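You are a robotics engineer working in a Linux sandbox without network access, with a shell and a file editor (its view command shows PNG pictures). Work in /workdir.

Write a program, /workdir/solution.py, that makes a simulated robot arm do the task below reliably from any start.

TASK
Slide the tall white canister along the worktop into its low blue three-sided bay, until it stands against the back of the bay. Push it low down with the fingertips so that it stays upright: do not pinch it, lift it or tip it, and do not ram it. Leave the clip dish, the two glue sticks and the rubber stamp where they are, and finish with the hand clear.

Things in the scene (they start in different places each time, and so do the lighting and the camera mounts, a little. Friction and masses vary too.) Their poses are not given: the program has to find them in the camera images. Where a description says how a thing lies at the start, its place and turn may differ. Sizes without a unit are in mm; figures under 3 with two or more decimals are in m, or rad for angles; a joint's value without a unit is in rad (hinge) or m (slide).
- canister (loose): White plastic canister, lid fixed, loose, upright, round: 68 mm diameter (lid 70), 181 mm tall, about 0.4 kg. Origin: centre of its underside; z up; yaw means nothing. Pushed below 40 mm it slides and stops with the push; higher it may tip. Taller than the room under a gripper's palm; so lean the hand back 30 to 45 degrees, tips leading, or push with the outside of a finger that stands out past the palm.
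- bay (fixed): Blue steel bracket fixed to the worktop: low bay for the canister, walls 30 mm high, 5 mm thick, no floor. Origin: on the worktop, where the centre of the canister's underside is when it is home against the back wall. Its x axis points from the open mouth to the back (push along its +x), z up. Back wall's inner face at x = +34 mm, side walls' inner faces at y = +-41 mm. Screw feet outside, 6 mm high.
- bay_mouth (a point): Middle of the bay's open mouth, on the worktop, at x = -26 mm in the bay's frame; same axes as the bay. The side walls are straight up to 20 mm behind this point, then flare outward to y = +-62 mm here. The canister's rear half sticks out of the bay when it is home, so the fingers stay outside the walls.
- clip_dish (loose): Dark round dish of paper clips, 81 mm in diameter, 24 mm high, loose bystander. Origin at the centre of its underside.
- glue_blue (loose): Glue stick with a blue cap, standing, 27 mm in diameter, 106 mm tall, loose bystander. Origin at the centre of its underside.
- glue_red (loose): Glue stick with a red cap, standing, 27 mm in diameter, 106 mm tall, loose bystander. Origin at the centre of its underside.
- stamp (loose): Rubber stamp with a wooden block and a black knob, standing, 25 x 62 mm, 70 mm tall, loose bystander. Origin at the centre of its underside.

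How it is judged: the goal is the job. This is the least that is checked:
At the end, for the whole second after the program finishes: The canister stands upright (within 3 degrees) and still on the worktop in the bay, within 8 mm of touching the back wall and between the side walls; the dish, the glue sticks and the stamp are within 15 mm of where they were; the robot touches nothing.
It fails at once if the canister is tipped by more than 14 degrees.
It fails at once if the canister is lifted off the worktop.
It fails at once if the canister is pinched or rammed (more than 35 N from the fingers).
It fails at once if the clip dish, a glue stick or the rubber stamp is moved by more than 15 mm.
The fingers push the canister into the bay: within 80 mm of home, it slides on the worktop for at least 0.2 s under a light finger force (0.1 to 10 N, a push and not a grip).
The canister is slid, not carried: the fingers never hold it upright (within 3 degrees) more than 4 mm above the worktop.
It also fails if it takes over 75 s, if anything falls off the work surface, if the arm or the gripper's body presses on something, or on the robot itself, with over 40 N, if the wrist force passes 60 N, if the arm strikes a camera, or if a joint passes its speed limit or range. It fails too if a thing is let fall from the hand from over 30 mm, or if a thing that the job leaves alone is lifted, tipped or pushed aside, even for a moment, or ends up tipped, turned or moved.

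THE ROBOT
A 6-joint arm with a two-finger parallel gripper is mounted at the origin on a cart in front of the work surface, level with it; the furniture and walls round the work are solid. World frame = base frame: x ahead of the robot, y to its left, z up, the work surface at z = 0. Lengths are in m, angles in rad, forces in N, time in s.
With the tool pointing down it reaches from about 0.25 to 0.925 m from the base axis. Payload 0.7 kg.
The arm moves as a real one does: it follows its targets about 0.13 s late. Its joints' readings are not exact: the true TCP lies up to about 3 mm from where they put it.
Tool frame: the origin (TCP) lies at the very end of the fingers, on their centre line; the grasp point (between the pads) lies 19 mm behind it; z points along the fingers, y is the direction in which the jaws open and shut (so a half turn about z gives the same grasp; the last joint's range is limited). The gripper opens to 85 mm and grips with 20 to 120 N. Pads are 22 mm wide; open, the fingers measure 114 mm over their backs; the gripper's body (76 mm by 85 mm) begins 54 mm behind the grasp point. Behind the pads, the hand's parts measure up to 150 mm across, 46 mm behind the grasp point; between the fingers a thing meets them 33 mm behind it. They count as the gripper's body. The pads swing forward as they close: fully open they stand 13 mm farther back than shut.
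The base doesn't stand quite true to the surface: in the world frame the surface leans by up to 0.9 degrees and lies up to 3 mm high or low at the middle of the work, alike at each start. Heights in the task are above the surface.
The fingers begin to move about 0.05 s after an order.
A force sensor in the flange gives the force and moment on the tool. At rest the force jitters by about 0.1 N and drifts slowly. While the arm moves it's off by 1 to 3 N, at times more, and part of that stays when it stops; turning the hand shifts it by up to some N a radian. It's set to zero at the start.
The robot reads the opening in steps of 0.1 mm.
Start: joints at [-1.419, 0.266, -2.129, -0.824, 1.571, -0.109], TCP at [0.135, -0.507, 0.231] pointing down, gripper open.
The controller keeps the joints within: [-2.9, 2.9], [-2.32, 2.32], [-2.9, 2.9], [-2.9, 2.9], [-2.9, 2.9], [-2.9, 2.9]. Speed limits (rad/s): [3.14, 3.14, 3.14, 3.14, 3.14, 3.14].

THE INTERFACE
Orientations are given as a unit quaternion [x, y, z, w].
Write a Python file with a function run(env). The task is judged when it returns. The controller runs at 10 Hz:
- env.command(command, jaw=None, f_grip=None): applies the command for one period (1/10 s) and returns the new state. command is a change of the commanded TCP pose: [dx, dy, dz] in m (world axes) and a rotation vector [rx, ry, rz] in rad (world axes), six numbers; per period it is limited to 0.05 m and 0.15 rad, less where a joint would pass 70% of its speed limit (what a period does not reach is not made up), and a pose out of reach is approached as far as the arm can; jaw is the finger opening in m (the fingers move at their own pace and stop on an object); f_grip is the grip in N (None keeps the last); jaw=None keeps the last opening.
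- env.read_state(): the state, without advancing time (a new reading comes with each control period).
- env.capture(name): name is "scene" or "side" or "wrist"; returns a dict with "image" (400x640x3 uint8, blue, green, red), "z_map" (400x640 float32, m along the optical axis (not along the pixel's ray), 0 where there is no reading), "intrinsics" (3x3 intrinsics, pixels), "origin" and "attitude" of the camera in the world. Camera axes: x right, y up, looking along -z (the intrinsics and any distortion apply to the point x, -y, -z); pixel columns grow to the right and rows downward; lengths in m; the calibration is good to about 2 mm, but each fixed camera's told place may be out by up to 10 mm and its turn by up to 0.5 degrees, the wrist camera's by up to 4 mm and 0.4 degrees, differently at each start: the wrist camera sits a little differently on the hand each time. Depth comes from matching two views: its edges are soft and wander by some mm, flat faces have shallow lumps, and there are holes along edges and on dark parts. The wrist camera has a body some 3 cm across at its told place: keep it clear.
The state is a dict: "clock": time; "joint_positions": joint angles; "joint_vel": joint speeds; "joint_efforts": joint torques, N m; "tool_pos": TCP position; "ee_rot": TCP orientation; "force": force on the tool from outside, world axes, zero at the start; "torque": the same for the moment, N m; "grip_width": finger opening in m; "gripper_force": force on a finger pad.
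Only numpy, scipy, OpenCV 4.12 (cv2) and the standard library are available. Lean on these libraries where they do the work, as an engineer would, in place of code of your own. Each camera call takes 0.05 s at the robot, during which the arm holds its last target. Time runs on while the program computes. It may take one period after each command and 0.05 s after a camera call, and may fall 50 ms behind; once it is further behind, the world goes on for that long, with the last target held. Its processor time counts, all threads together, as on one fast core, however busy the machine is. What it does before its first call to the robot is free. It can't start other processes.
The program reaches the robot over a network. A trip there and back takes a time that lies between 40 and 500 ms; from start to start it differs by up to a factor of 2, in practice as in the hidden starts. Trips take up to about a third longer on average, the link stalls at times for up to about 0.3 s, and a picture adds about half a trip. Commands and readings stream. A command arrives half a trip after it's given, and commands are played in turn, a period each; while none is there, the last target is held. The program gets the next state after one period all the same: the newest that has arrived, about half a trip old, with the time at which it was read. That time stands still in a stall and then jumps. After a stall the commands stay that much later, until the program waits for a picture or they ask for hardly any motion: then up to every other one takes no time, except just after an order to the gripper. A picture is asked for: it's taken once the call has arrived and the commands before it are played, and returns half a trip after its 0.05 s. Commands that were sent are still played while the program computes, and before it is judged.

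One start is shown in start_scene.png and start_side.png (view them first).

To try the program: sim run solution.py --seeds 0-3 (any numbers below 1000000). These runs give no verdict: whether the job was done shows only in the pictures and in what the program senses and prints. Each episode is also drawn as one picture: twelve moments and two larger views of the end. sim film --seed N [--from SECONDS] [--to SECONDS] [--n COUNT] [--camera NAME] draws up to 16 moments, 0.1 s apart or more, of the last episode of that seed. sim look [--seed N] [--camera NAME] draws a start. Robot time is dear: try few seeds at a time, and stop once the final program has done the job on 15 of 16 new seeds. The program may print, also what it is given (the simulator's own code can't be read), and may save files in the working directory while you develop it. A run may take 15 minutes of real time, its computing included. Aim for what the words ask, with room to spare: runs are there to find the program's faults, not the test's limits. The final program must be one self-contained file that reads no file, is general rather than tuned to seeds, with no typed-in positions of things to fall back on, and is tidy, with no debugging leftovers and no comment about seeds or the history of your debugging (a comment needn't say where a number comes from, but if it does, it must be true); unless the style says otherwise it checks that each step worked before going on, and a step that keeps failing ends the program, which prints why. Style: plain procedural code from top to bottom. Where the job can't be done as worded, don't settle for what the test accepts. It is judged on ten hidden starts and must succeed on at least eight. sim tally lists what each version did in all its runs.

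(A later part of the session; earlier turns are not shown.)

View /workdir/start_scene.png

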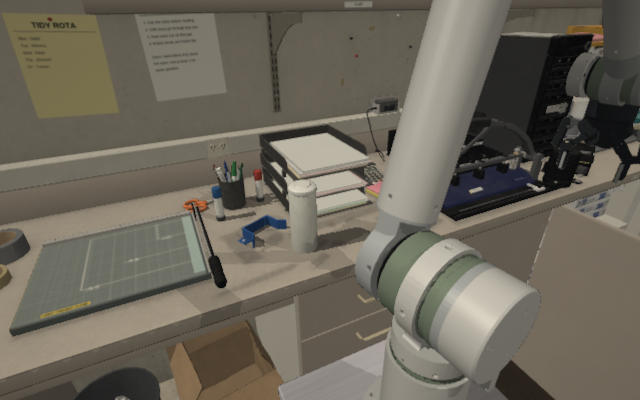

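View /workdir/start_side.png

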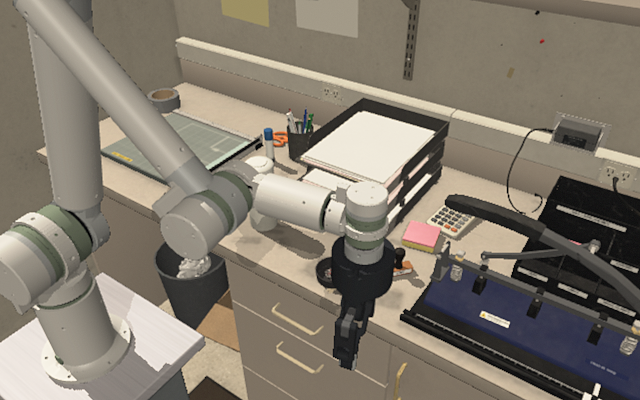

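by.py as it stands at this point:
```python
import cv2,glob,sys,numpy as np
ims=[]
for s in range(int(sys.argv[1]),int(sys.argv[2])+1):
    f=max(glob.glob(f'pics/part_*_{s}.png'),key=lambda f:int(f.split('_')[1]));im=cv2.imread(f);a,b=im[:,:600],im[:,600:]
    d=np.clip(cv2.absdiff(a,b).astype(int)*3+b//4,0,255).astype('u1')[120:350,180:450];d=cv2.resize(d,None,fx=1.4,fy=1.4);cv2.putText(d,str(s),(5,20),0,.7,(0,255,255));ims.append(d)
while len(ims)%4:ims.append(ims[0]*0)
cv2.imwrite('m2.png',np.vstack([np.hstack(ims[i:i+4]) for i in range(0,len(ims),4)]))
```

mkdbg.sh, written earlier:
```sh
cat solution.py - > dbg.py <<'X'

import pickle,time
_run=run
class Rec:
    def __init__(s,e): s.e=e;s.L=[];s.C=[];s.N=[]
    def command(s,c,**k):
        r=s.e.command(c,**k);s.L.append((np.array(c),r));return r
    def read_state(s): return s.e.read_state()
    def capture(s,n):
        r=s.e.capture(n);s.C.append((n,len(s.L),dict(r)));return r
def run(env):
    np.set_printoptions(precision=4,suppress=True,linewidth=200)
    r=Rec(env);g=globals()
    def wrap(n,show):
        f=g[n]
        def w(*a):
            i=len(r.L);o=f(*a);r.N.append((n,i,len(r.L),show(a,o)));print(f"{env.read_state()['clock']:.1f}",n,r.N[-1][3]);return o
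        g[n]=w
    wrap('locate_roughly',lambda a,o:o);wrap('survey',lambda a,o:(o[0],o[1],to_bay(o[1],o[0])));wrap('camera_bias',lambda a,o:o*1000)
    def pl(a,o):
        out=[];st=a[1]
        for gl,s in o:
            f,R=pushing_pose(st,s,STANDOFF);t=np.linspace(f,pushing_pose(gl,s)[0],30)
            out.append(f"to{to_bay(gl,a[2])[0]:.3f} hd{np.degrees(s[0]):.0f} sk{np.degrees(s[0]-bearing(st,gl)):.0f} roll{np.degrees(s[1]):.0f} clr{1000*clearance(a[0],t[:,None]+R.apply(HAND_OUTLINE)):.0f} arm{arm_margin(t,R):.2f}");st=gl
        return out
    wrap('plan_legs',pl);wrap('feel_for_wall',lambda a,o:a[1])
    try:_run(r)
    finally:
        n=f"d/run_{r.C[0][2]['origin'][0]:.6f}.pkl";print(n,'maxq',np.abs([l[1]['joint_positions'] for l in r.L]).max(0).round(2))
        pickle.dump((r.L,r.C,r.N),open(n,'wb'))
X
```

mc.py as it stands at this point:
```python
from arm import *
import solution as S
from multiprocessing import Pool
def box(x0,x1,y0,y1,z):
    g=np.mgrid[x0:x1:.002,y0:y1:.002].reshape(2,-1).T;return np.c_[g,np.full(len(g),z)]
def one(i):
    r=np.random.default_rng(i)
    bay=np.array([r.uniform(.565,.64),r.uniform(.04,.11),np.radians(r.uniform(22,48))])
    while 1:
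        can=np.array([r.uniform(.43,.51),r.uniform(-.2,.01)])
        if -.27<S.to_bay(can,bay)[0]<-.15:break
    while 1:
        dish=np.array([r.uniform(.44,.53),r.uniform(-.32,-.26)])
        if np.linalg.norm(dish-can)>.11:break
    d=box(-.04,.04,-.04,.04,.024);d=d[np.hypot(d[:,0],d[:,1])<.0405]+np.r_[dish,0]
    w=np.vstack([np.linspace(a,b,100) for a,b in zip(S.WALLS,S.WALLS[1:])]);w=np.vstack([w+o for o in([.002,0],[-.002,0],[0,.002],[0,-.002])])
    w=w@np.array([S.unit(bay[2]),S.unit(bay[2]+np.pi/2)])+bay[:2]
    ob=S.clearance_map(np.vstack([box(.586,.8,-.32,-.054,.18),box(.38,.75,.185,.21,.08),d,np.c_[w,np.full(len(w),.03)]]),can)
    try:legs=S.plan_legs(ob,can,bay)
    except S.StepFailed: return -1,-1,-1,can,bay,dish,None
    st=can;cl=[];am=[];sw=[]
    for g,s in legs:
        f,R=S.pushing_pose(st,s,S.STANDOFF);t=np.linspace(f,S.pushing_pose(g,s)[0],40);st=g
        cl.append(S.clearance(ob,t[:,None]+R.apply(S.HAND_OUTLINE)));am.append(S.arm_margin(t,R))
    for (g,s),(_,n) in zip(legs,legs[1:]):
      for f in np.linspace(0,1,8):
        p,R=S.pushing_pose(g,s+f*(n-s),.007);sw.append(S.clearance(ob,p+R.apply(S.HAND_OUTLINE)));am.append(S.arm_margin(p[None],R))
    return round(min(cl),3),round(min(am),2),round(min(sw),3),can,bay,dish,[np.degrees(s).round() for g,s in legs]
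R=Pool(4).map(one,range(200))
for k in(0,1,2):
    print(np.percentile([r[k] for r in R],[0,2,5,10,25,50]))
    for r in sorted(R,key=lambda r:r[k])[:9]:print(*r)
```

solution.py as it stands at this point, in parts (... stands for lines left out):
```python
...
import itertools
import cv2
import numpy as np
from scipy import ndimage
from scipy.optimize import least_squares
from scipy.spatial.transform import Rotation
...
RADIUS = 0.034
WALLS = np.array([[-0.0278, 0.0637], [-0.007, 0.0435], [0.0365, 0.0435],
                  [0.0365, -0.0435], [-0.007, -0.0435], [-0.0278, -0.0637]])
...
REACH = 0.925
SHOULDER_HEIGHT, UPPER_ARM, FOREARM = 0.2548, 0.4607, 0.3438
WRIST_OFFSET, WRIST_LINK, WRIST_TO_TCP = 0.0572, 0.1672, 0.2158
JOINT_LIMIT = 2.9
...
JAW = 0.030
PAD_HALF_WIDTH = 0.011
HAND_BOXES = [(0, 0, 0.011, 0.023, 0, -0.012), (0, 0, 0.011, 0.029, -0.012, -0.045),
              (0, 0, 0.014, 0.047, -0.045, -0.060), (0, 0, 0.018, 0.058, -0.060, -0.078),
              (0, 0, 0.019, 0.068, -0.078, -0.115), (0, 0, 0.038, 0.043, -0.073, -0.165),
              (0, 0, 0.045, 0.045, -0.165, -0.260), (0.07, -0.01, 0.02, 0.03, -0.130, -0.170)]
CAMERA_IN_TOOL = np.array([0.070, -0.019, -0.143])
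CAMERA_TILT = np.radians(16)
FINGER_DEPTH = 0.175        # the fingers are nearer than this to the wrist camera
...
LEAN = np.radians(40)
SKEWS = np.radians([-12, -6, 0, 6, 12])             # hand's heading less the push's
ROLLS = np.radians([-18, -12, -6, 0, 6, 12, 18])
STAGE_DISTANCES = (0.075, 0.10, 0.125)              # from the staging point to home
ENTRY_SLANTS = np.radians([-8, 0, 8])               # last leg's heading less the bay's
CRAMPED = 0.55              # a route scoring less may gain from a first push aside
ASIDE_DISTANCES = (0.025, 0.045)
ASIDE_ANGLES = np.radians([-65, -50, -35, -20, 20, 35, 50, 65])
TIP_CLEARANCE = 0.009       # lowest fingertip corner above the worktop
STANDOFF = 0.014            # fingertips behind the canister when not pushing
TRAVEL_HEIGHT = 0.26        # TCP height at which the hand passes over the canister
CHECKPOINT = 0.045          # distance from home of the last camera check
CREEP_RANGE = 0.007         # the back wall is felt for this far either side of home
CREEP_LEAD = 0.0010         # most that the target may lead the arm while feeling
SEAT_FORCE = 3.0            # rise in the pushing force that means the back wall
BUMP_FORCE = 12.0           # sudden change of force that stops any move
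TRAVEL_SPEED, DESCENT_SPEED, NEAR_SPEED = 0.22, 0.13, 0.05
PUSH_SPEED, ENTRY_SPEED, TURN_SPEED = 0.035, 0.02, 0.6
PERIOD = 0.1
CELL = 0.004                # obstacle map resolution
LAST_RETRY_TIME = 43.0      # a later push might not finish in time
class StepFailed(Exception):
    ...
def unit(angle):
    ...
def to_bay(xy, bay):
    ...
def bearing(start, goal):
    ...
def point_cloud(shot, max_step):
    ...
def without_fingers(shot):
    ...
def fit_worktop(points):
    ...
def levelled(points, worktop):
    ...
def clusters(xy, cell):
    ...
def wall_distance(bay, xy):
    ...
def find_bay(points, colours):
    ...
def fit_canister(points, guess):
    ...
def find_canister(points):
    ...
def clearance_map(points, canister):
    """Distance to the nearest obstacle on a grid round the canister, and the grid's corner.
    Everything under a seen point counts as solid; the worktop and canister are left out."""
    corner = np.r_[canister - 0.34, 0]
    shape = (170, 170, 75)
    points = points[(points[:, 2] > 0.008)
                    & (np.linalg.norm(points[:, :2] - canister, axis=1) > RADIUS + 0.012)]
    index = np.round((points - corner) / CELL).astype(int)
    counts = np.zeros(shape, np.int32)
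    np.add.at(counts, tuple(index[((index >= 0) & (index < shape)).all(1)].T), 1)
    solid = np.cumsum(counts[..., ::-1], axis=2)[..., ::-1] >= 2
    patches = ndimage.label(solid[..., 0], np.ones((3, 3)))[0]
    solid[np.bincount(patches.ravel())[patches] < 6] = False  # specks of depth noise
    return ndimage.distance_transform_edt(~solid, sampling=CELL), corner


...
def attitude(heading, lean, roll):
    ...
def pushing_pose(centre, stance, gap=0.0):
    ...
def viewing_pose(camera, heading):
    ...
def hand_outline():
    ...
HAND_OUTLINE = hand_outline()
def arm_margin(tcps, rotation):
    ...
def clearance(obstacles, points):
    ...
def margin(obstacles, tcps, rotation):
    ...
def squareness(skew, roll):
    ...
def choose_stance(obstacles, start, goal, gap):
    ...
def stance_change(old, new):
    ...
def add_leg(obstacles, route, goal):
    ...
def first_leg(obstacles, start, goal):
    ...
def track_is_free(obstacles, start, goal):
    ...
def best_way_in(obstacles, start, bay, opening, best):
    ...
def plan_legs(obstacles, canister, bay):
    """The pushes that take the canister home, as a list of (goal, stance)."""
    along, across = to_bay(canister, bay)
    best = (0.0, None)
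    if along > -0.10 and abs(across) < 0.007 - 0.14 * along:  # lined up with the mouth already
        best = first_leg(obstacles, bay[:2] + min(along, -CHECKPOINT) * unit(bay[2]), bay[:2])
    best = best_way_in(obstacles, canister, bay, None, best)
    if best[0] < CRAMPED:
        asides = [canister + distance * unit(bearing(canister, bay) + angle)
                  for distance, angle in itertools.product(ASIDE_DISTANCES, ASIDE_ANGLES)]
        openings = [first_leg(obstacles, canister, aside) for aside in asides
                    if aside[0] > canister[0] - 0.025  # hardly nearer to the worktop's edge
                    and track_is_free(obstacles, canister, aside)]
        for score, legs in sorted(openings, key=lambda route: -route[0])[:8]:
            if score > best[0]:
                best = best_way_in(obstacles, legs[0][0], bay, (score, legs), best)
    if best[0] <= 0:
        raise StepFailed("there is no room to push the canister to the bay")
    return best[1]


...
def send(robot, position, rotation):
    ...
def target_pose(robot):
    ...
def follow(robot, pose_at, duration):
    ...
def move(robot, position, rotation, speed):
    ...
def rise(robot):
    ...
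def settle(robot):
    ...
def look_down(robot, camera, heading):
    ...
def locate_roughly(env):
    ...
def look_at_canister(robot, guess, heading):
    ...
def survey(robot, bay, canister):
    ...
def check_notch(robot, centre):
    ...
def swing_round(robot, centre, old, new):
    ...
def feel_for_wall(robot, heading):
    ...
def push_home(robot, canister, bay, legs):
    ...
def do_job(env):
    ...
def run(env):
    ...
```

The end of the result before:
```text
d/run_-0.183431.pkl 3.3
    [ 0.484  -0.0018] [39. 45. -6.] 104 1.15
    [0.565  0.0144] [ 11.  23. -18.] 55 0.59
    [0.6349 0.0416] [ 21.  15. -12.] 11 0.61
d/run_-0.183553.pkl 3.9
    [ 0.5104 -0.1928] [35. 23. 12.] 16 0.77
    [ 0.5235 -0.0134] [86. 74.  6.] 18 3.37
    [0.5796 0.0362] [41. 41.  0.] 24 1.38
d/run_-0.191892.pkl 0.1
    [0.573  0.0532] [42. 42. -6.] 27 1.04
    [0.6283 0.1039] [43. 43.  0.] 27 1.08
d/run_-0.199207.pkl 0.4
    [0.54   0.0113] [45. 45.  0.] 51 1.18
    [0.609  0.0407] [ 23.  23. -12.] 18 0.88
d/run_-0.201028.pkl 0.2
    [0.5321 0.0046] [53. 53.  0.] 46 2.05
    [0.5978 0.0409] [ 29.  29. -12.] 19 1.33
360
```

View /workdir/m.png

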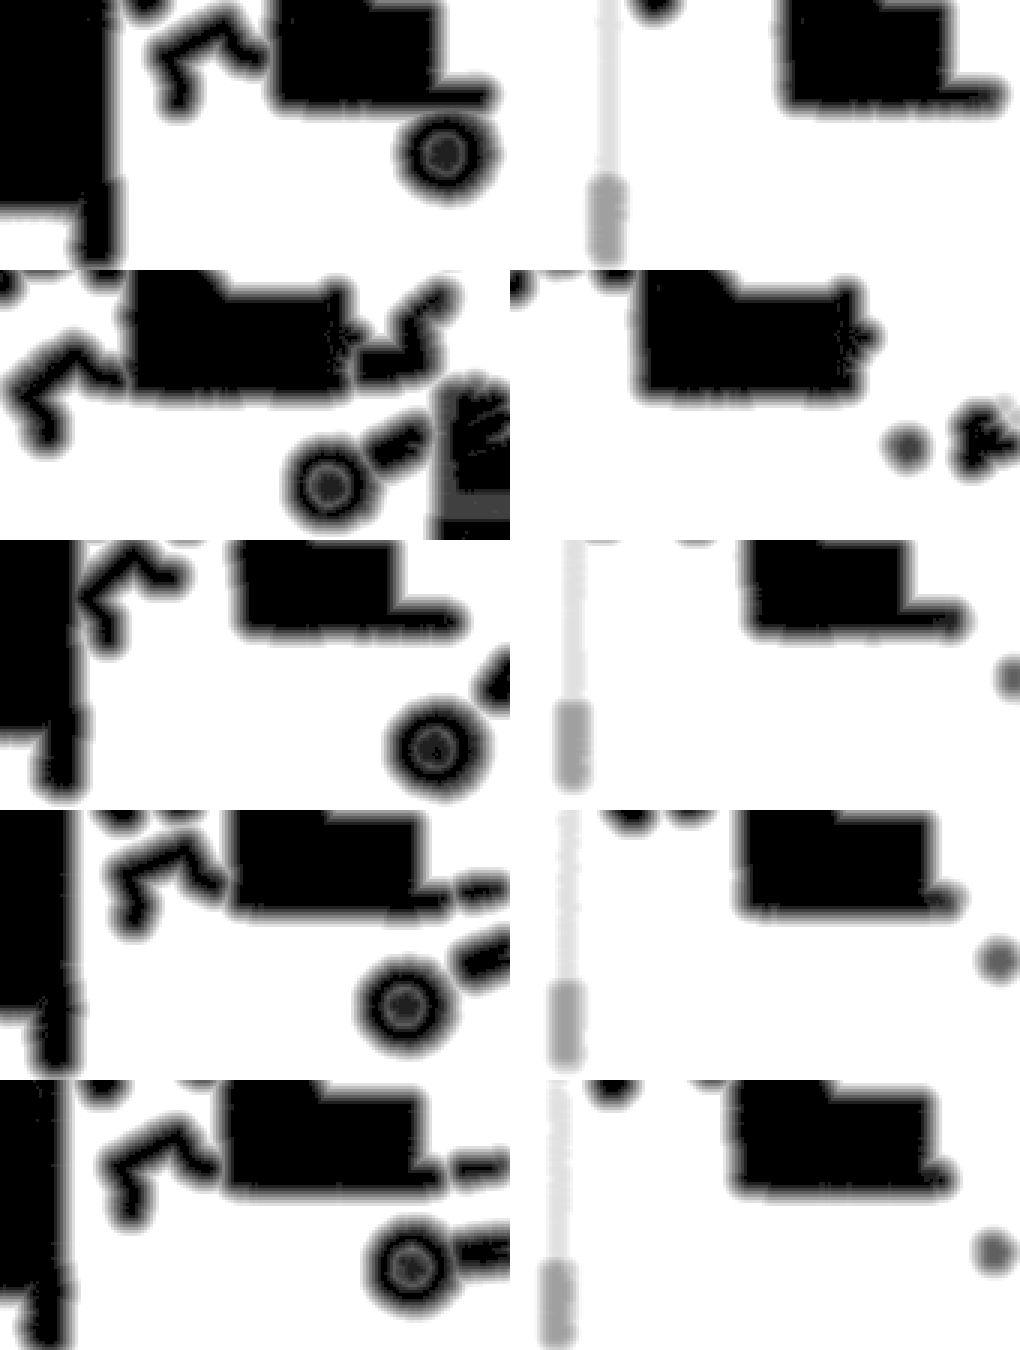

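```bash
cd /workdir; python3 - <<'E'
s=open('solution.py').read()
s=s.replace('''        best = first_leg(obstacles, bay[:2] + min(along, -CHECKPOINT) * unit(bay[2]), bay[:2])
''','''        straight = first_leg(obstacles, bay[:2] + min(along, -CHECKPOINT) * unit(bay[2]), bay[:2])
        best = straight if straight[0] > 0 else best
''')
s=s.replace('''    if best[0] < CRAMPED:
''','''    if best[0] < CRAMPED:
        best = (1.2 * best[0], best[1])  # an extra leg has to be clearly better
''')
s=s.replace("    if best[0] <= 0:\n","    if best[1] is None:\n")
s=s.replace("> RADIUS + 0.012)]","> RADIUS + 0.014)]")
open('solution.py','w').write(s)
E
sed -i 's/>\.11:break/>.095:break/; s/uniform(-.2,.01)/uniform(-.22,.01)/; s/f,R=S.pushing_pose(st,s,S.STANDOFF)/f,R=S.pushing_pose(st,s,S.STANDOFF if st is can else .007)/' mc.py; OMP_NUM_THREADS=1 python3 mc.py | head -20; sh mkdbg.sh; sim run dbg.py --seeds 107; sim film --seed 107 --from 8 --to 60 --n 2 --camera side; sim film --seed 107 --from 13 --to 24 --n 12 --camera wrist
```

```text
[-1.     0.01   0.012  0.013  0.018  0.02 ]
-1 -1 -1 [ 0.4485 -0.0033] [0.6187 0.0519 0.704 ] [ 0.5006 -0.2939] None
0.008 0.8 0.006 [ 0.5083 -0.1917] [0.5655 0.1059 0.414 ] [ 0.4492 -0.271 ] [array([  2., -12.]), array([86., 18.]), array([ 36., -12.])]
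0.01 0.39 0.041 [ 0.4678 -0.0642] [0.6327 0.0447 0.6892] [ 0.4436 -0.3169] [array([35., -6.]), array([25.,  6.])]
0.01 0.45 0.026 [ 0.488  -0.0948] [0.6195 0.0412 0.829 ] [ 0.4612 -0.2836] [array([50.,  0.]), array([28.,  6.])]
0.01 0.01 0.051 [0.4671 0.0018] [0.6387 0.0428 0.4397] [ 0.4525 -0.3005] [array([ 23., -18.]), array([17.,  0.])]
0.01 0.43 0.029 [ 0.4823 -0.0871] [0.629  0.044  0.4979] [ 0.4906 -0.2874] [array([50.,  6.]), array([17., -6.])]
0.011 0.46 0.029 [ 0.4419 -0.1021] [0.6367 0.0545 0.7599] [ 0.4522 -0.2787] [array([ 31., -12.]), array([32., 12.])]
0.011 0.66 0.039 [ 0.4391 -0.0554] [0.6278 0.0405 0.489 ] [ 0.4679 -0.2856] [array([ 37., -18.]), array([ 14., -18.])]
0.011 0.53 0.038 [ 0.4995 -0.031 ] [0.6332 0.0504 0.8067] [ 0.4724 -0.2708] [array([31., -6.]), array([26.,  6.])]
[-1.      0.3286  0.449   0.628   0.8325  1.025 ]
-1 -1 -1 [ 0.4485 -0.0033] [0.6187 0.0519 0.704 ] [ 0.5006 -0.2939] None
0.01 0.01 0.051 [0.4671 0.0018] [0.6387 0.0428 0.4397] [ 0.4525 -0.3005] [array([ 23., -18.]), array([17.,  0.])]
0.014 0.2 0.027 [ 0.4401 -0.1101] [0.634  0.045  0.8029] [ 0.4737 -0.3138] [array([39.,  0.]), array([26., 12.])]
0.016 0.26 0.088 [0.4334 0.0039] [0.6276 0.0818 0.5151] [ 0.4937 -0.2726] [array([ 34., -18.]), array([34., -6.])]
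0.012 0.33 0.048 [ 0.4797 -0.0052] [0.6329 0.0454 0.5077] [ 0.4476 -0.2822] [array([ 28., -18.]), array([21.,  0.])]
0.017 0.35 0.058 [ 0.4468 -0.0174] [0.61   0.0588 0.7789] [ 0.5013 -0.3037] [array([ 29., -18.]), array([37.,  6.])]
0.01 0.39 0.041 [ 0.4678 -0.0642] [0.6327 0.0447 0.6892] [ 0.4436 -0.3169] [array([35., -6.]), array([25.,  6.])]
0.013 0.4 0.024 [ 0.4939 -0.1628] [0.6255 0.0419 0.6417] [ 0.4853 -0.2979] [array([63., 18.]), array([17., -6.])]
0.014 0.41 0.028 [ 0.4594 -0.1706] [0.6284 0.0513 0.6371] [ 0.4747 -0.2943] [array([55., 12.]), array([23.,  0.])]
seed 107: ran (45.84 s, 1.88 s of it while the program computed)
  peaks (forces smoothed over 0.04 s; joint_speed as a share of its limit): {'wrist_N': 7.16, 'joint_speed': 0.31}
  printed:
    0.2 locate_roughly (array([0.5837, 0.0388, 0.7318]), array([ 0.4986, -0.2052]))
    8.9 survey (array([0.5796, 0.0362, 0.724 ]), array([ 0.4899, -0.2071]), array([-0.2284, -0.1228]))
    10.5 plan_legs ['to-0.204 hd23 sk-12 roll12 clr16 arm0.77', 'to-0.075 hd74 sk-12 roll6 clr13 arm3.37', 'to0.000 hd41 sk0 roll0 clr24 arm1.38']
    17.7 check_notch [-2.3989 -3.073 ]
    28.0 check_notch [ 0.9844 -3.9429]
    33.2 check_notch [-1.5565 -3.4773]
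    40.3 feel_for_wall 0.7240367971773704
    Done: the canister stands -0.7 mm from the back wall and -0.3 mm off the bay's axis.
    d/run_-0.183553.pkl maxq [1.42 1.26 2.61 2.63 2.28 2.22]
seed 107 drawn, picture: /workdir/pics/film_43_107.png
1 run
picture: /workdir/pics/part_18_107.png
picture: /workdir/pics/part_19_107.png
```

View /workdir/pics/part_19_107.png

```bash
cd /workdir; python3 by.py 107 107
```

View /workdir/m2.png

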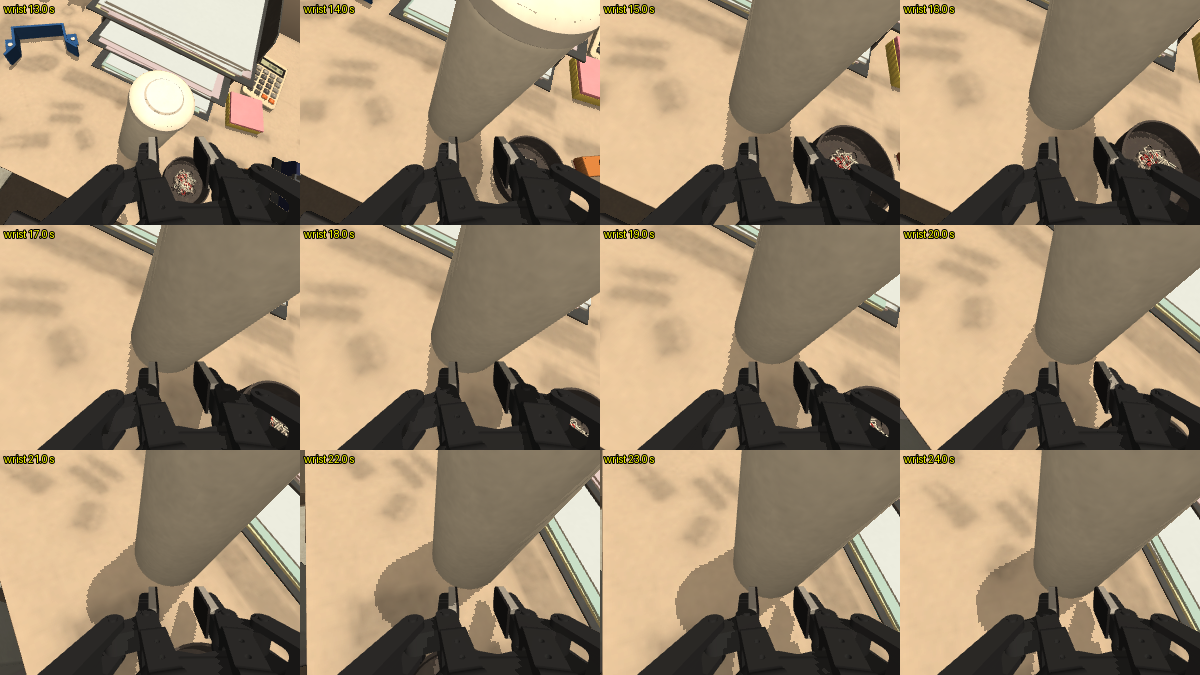

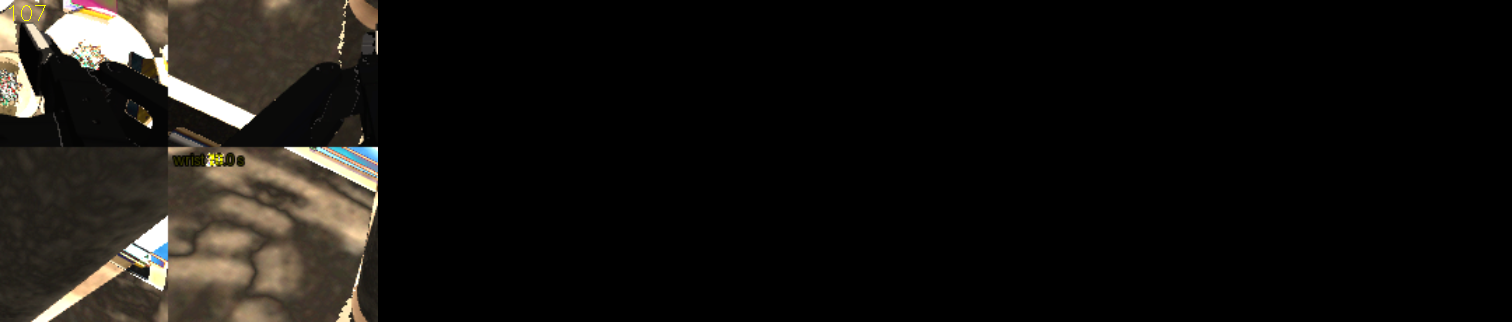

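```bash
cd /workdir; rm pics/part_19_107.png; python3 by.py 107 107; cp m2.png m.png; for r in 200-207 208-215; do sim run solution.py --seeds $r | grep -v -e drawn -e printed; done; for s in $(seq 200 215); do sim film --seed $s --from 8 --to 70 --n 2 --camera side >/dev/null; done; python3 by.py 200 215; python3 -c "
import cv2,glob,numpy as np
ims=[cv2.resize(cv2.imread(glob.glob(f'pics/film_*_{s}.png')[0])[675:,:600],None,fx=.6,fy=.6) for s in range(200,216)]
cv2.imwrite('m3.png',np.vstack([np.hstack(ims[i:i+4]) for i in range(0,16,4)]))"
```

View /workdir/m.png

View /workdir/m2.png

View /workdir/m3.png

```text
seed 200: ran (36.95 s, 0.51 s of it while the program computed)
  peaks (forces smoothed over 0.04 s; joint_speed as a share of its limit): {'wrist_N': 7.87, 'joint_speed': 0.33}
    Done: the canister stands -1.0 mm from the back wall and 0.2 mm off the bay's axis.
seed 201: ran (38.4 s, 0.39 s of it while the program computed)
  peaks (forces smoothed over 0.04 s; joint_speed as a share of its limit): {'wrist_N': 7.51, 'joint_speed': 0.31}
    Done: the canister stands -1.1 mm from the back wall and -1.5 mm off the bay's axis.
seed 202: ran (32.88 s, 0.42 s of it while the program computed)
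  peaks (forces smoothed over 0.04 s; joint_speed as a share of its limit): {'wrist_N': 7.28, 'joint_speed': 0.33}
    Done: the canister stands -0.7 mm from the back wall and -1.0 mm off the bay's axis.
seed 203: ran (36.21 s, 0.6 s of it while the program computed)
  peaks (forces smoothed over 0.04 s; joint_speed as a share of its limit): {'wrist_N': 7.96, 'joint_speed': 0.3}
    Done: the canister stands -0.8 mm from the back wall and 0.3 mm off the bay's axis.
seed 204: ran (40.98 s, 0.47 s of it while the program computed)
  peaks (forces smoothed over 0.04 s; joint_speed as a share of its limit): {'wrist_N': 8.06, 'joint_speed': 0.37}
    Done: the canister stands -1.0 mm from the back wall and 0.1 mm off the bay's axis.
seed 205: ran (40.73 s, 0.47 s of it while the program computed)
  peaks (forces smoothed over 0.04 s; joint_speed as a share of its limit): {'wrist_N': 7.59, 'joint_speed': 0.4}
    Done: the canister stands -1.2 mm from the back wall and 0.1 mm off the bay's axis.
seed 206: ran (37.81 s, 0.42 s of it while the program computed)
  peaks (forces smoothed over 0.04 s; joint_speed as a share of its limit): {'wrist_N': 7.34, 'joint_speed': 0.32}
    Done: the canister stands 0.0 mm from the back wall and -0.6 mm off the bay's axis.
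seed 207: ran (36.54 s, 0.46 s of it while the program computed)
  peaks (forces smoothed over 0.04 s; joint_speed as a share of its limit): {'wrist_N': 7.72, 'joint_speed': 0.38}
    Done: the canister stands -1.0 mm from the back wall and 0.5 mm off the bay's axis.
8 run
seed 208: ran (35.22 s, 1.18 s of it while the program computed)
  peaks (forces smoothed over 0.04 s; joint_speed as a share of its limit): {'wrist_N': 7.35, 'joint_speed': 0.35}
    Done: the canister stands -0.4 mm from the back wall and -1.5 mm off the bay's axis.
seed 209: ran (35.43 s, 0.59 s of it while the program computed)
  peaks (forces smoothed over 0.04 s; joint_speed as a share of its limit): {'wrist_N': 7.9, 'joint_speed': 0.32}
    Done: the canister stands -0.9 mm from the back wall and 0.6 mm off the bay's axis.
seed 210: ran (38.25 s, 0.39 s of it while the program computed)
  peaks (forces smoothed over 0.04 s; joint_speed as a share of its limit): {'wrist_N': 7.16, 'joint_speed': 0.38}
    Done: the canister stands -1.1 mm from the back wall and -0.3 mm off the bay's axis.
seed 211: ran (36.25 s, 0.5 s of it while the program computed)
  peaks (forces smoothed over 0.04 s; joint_speed as a share of its limit): {'wrist_N': 6.99, 'joint_speed': 0.33}
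    Done: the canister stands -1.0 mm from the back wall and -0.8 mm off the bay's axis.
seed 212: ran (40.73 s, 2.11 s of it while the program computed)
  peaks (forces smoothed over 0.04 s; joint_speed as a share of its limit): {'wrist_N': 7.33, 'joint_speed': 0.33}
    Done: the canister stands -0.6 mm from the back wall and -2.1 mm off the bay's axis.
seed 213: ran (35.24 s, 0.46 s of it while the program computed)
  peaks (forces smoothed over 0.04 s; joint_speed as a share of its limit): {'wrist_N': 8.35, 'joint_speed': 0.24}
    Done: the canister stands -0.4 mm from the back wall and -0.2 mm off the bay's axis.
seed 214: ran (35.43 s, 0.57 s of it while the program computed)
  peaks (forces smoothed over 0.04 s; joint_speed as a share of its limit): {'wrist_N': 7.6, 'joint_speed': 0.39}
    Done: the canister stands -0.5 mm from the back wall and -1.2 mm off the bay's axis.
seed 215: ran (42.31 s, 1.99 s of it while the program computed)
  peaks (forces smoothed over 0.04 s; joint_speed as a share of its limit): {'wrist_N': 7.7, 'joint_speed': 0.36}
    Done: the canister stands -0.7 mm from the back wall and 0.4 mm off the bay's axis.
8 run
```

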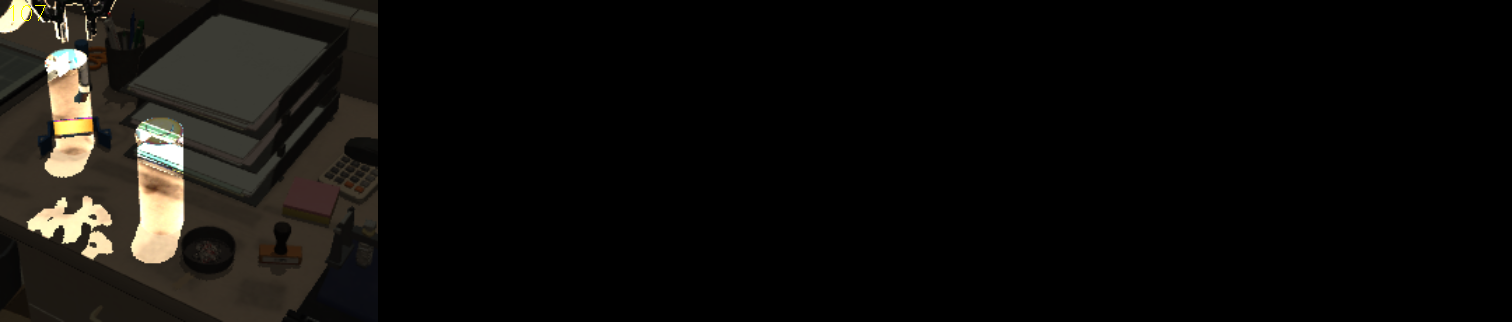

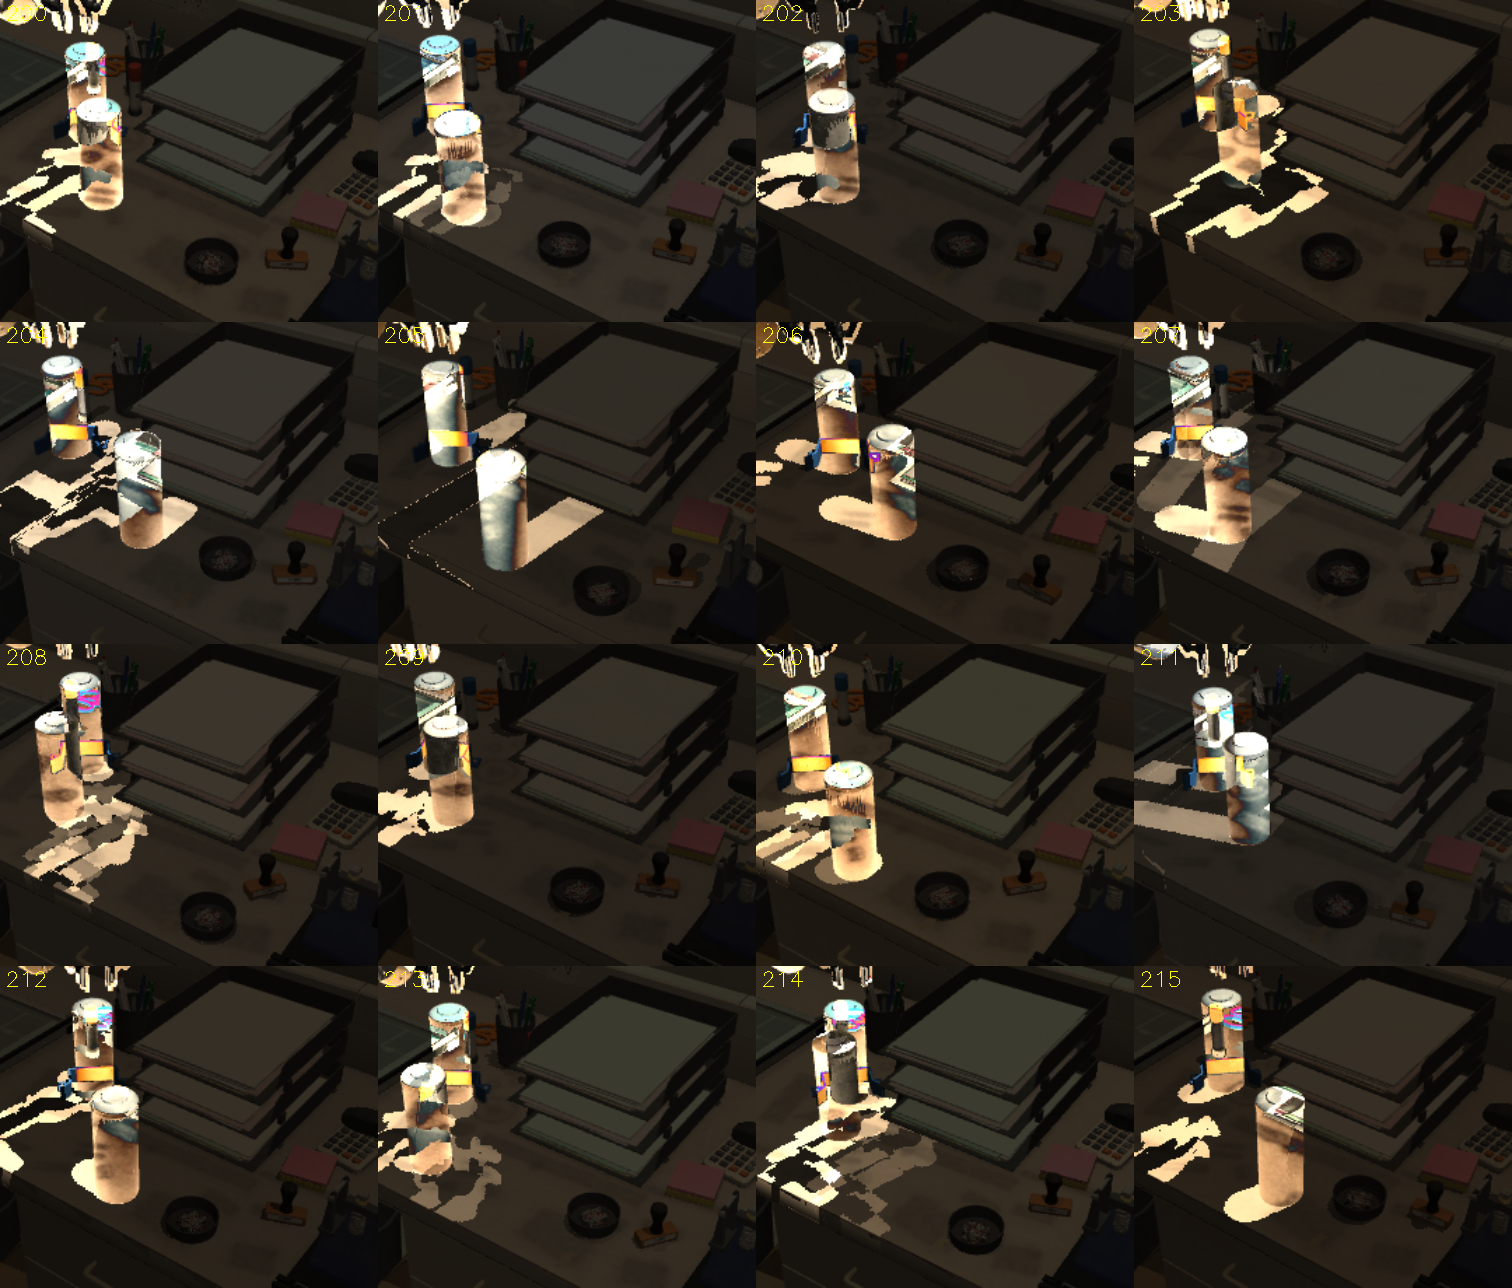

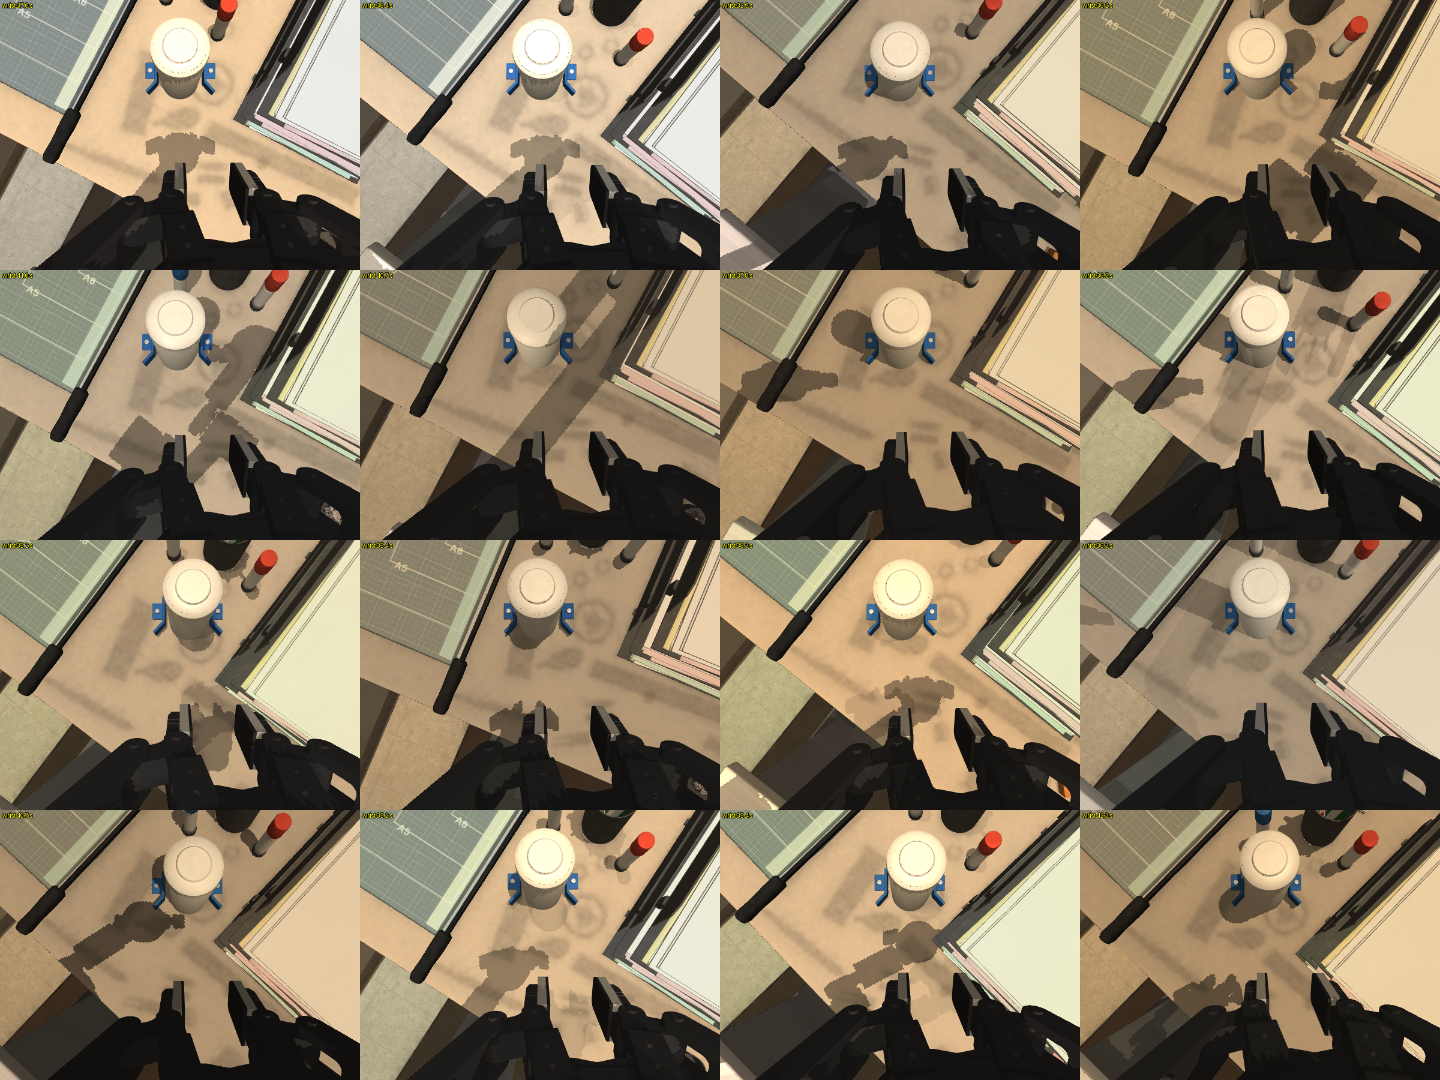

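```bash
cd /workdir; grep -n -i -E "seed|pickle|open\(|debug" solution.py; wc -l solution.py; sim tally | tail -14; rm -rf dbg.py inj.py v1.py p0.py p1.py __pycache__ o.txt
```

```text
569 solution.py
version 1, p0.py: 1 runs, on seeds 1; peak wrist force 0 N, highest fall 0 mm, largest shift of a thing to be left alone 0 mm
version 2, p1.py: 1 runs, on seeds 1; peak wrist force 1 N, highest fall 0 mm, largest shift of a thing to be left alone 0 mm
version 3, p0.py: 14 runs, on seeds 0-13; peak wrist force 0 N, highest fall 0 mm, largest shift of a thing to be left alone 0 mm
version 4, dbg.py: 1 runs, on seeds 1; peak wrist force 7 N, highest fall 0 mm, largest shift of a thing to be left alone 0 mm
version 5, dbg.py: 4 runs, on seeds 2,5,10,13; peak wrist force 8 N, highest fall 0 mm, largest shift of a thing to be left alone 0 mm
version 6, dbg.py: 3 runs, on seeds 7,11,13; peak wrist force 8 N, highest fall 0 mm, largest shift of a thing to be left alone 0 mm
version 7, inj.py: 1 runs, on seeds 9; peak wrist force 7 N, highest fall 0 mm, largest shift of a thing to be left alone 0 mm
version 8, solution.py: 16 runs, on seeds 100-115; peak wrist force 11 N, highest fall 3 mm, largest shift of a thing to be left alone 12 mm
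version 9, dbg.py: 1 runs, on seeds 107; peak wrist force 11 N, highest fall 3 mm, largest shift of a thing to be left alone 12 mm
version 10, dbg.py: 1 runs, on seeds 107; peak wrist force 7 N, highest fall 0 mm, largest shift of a thing to be left alone 0 mm
version 11, solution.py as it stands: 16 runs, on seeds 200-215; peak wrist force 8 N, highest fall 0 mm, largest shift of a thing to be left alone 0 mm
```

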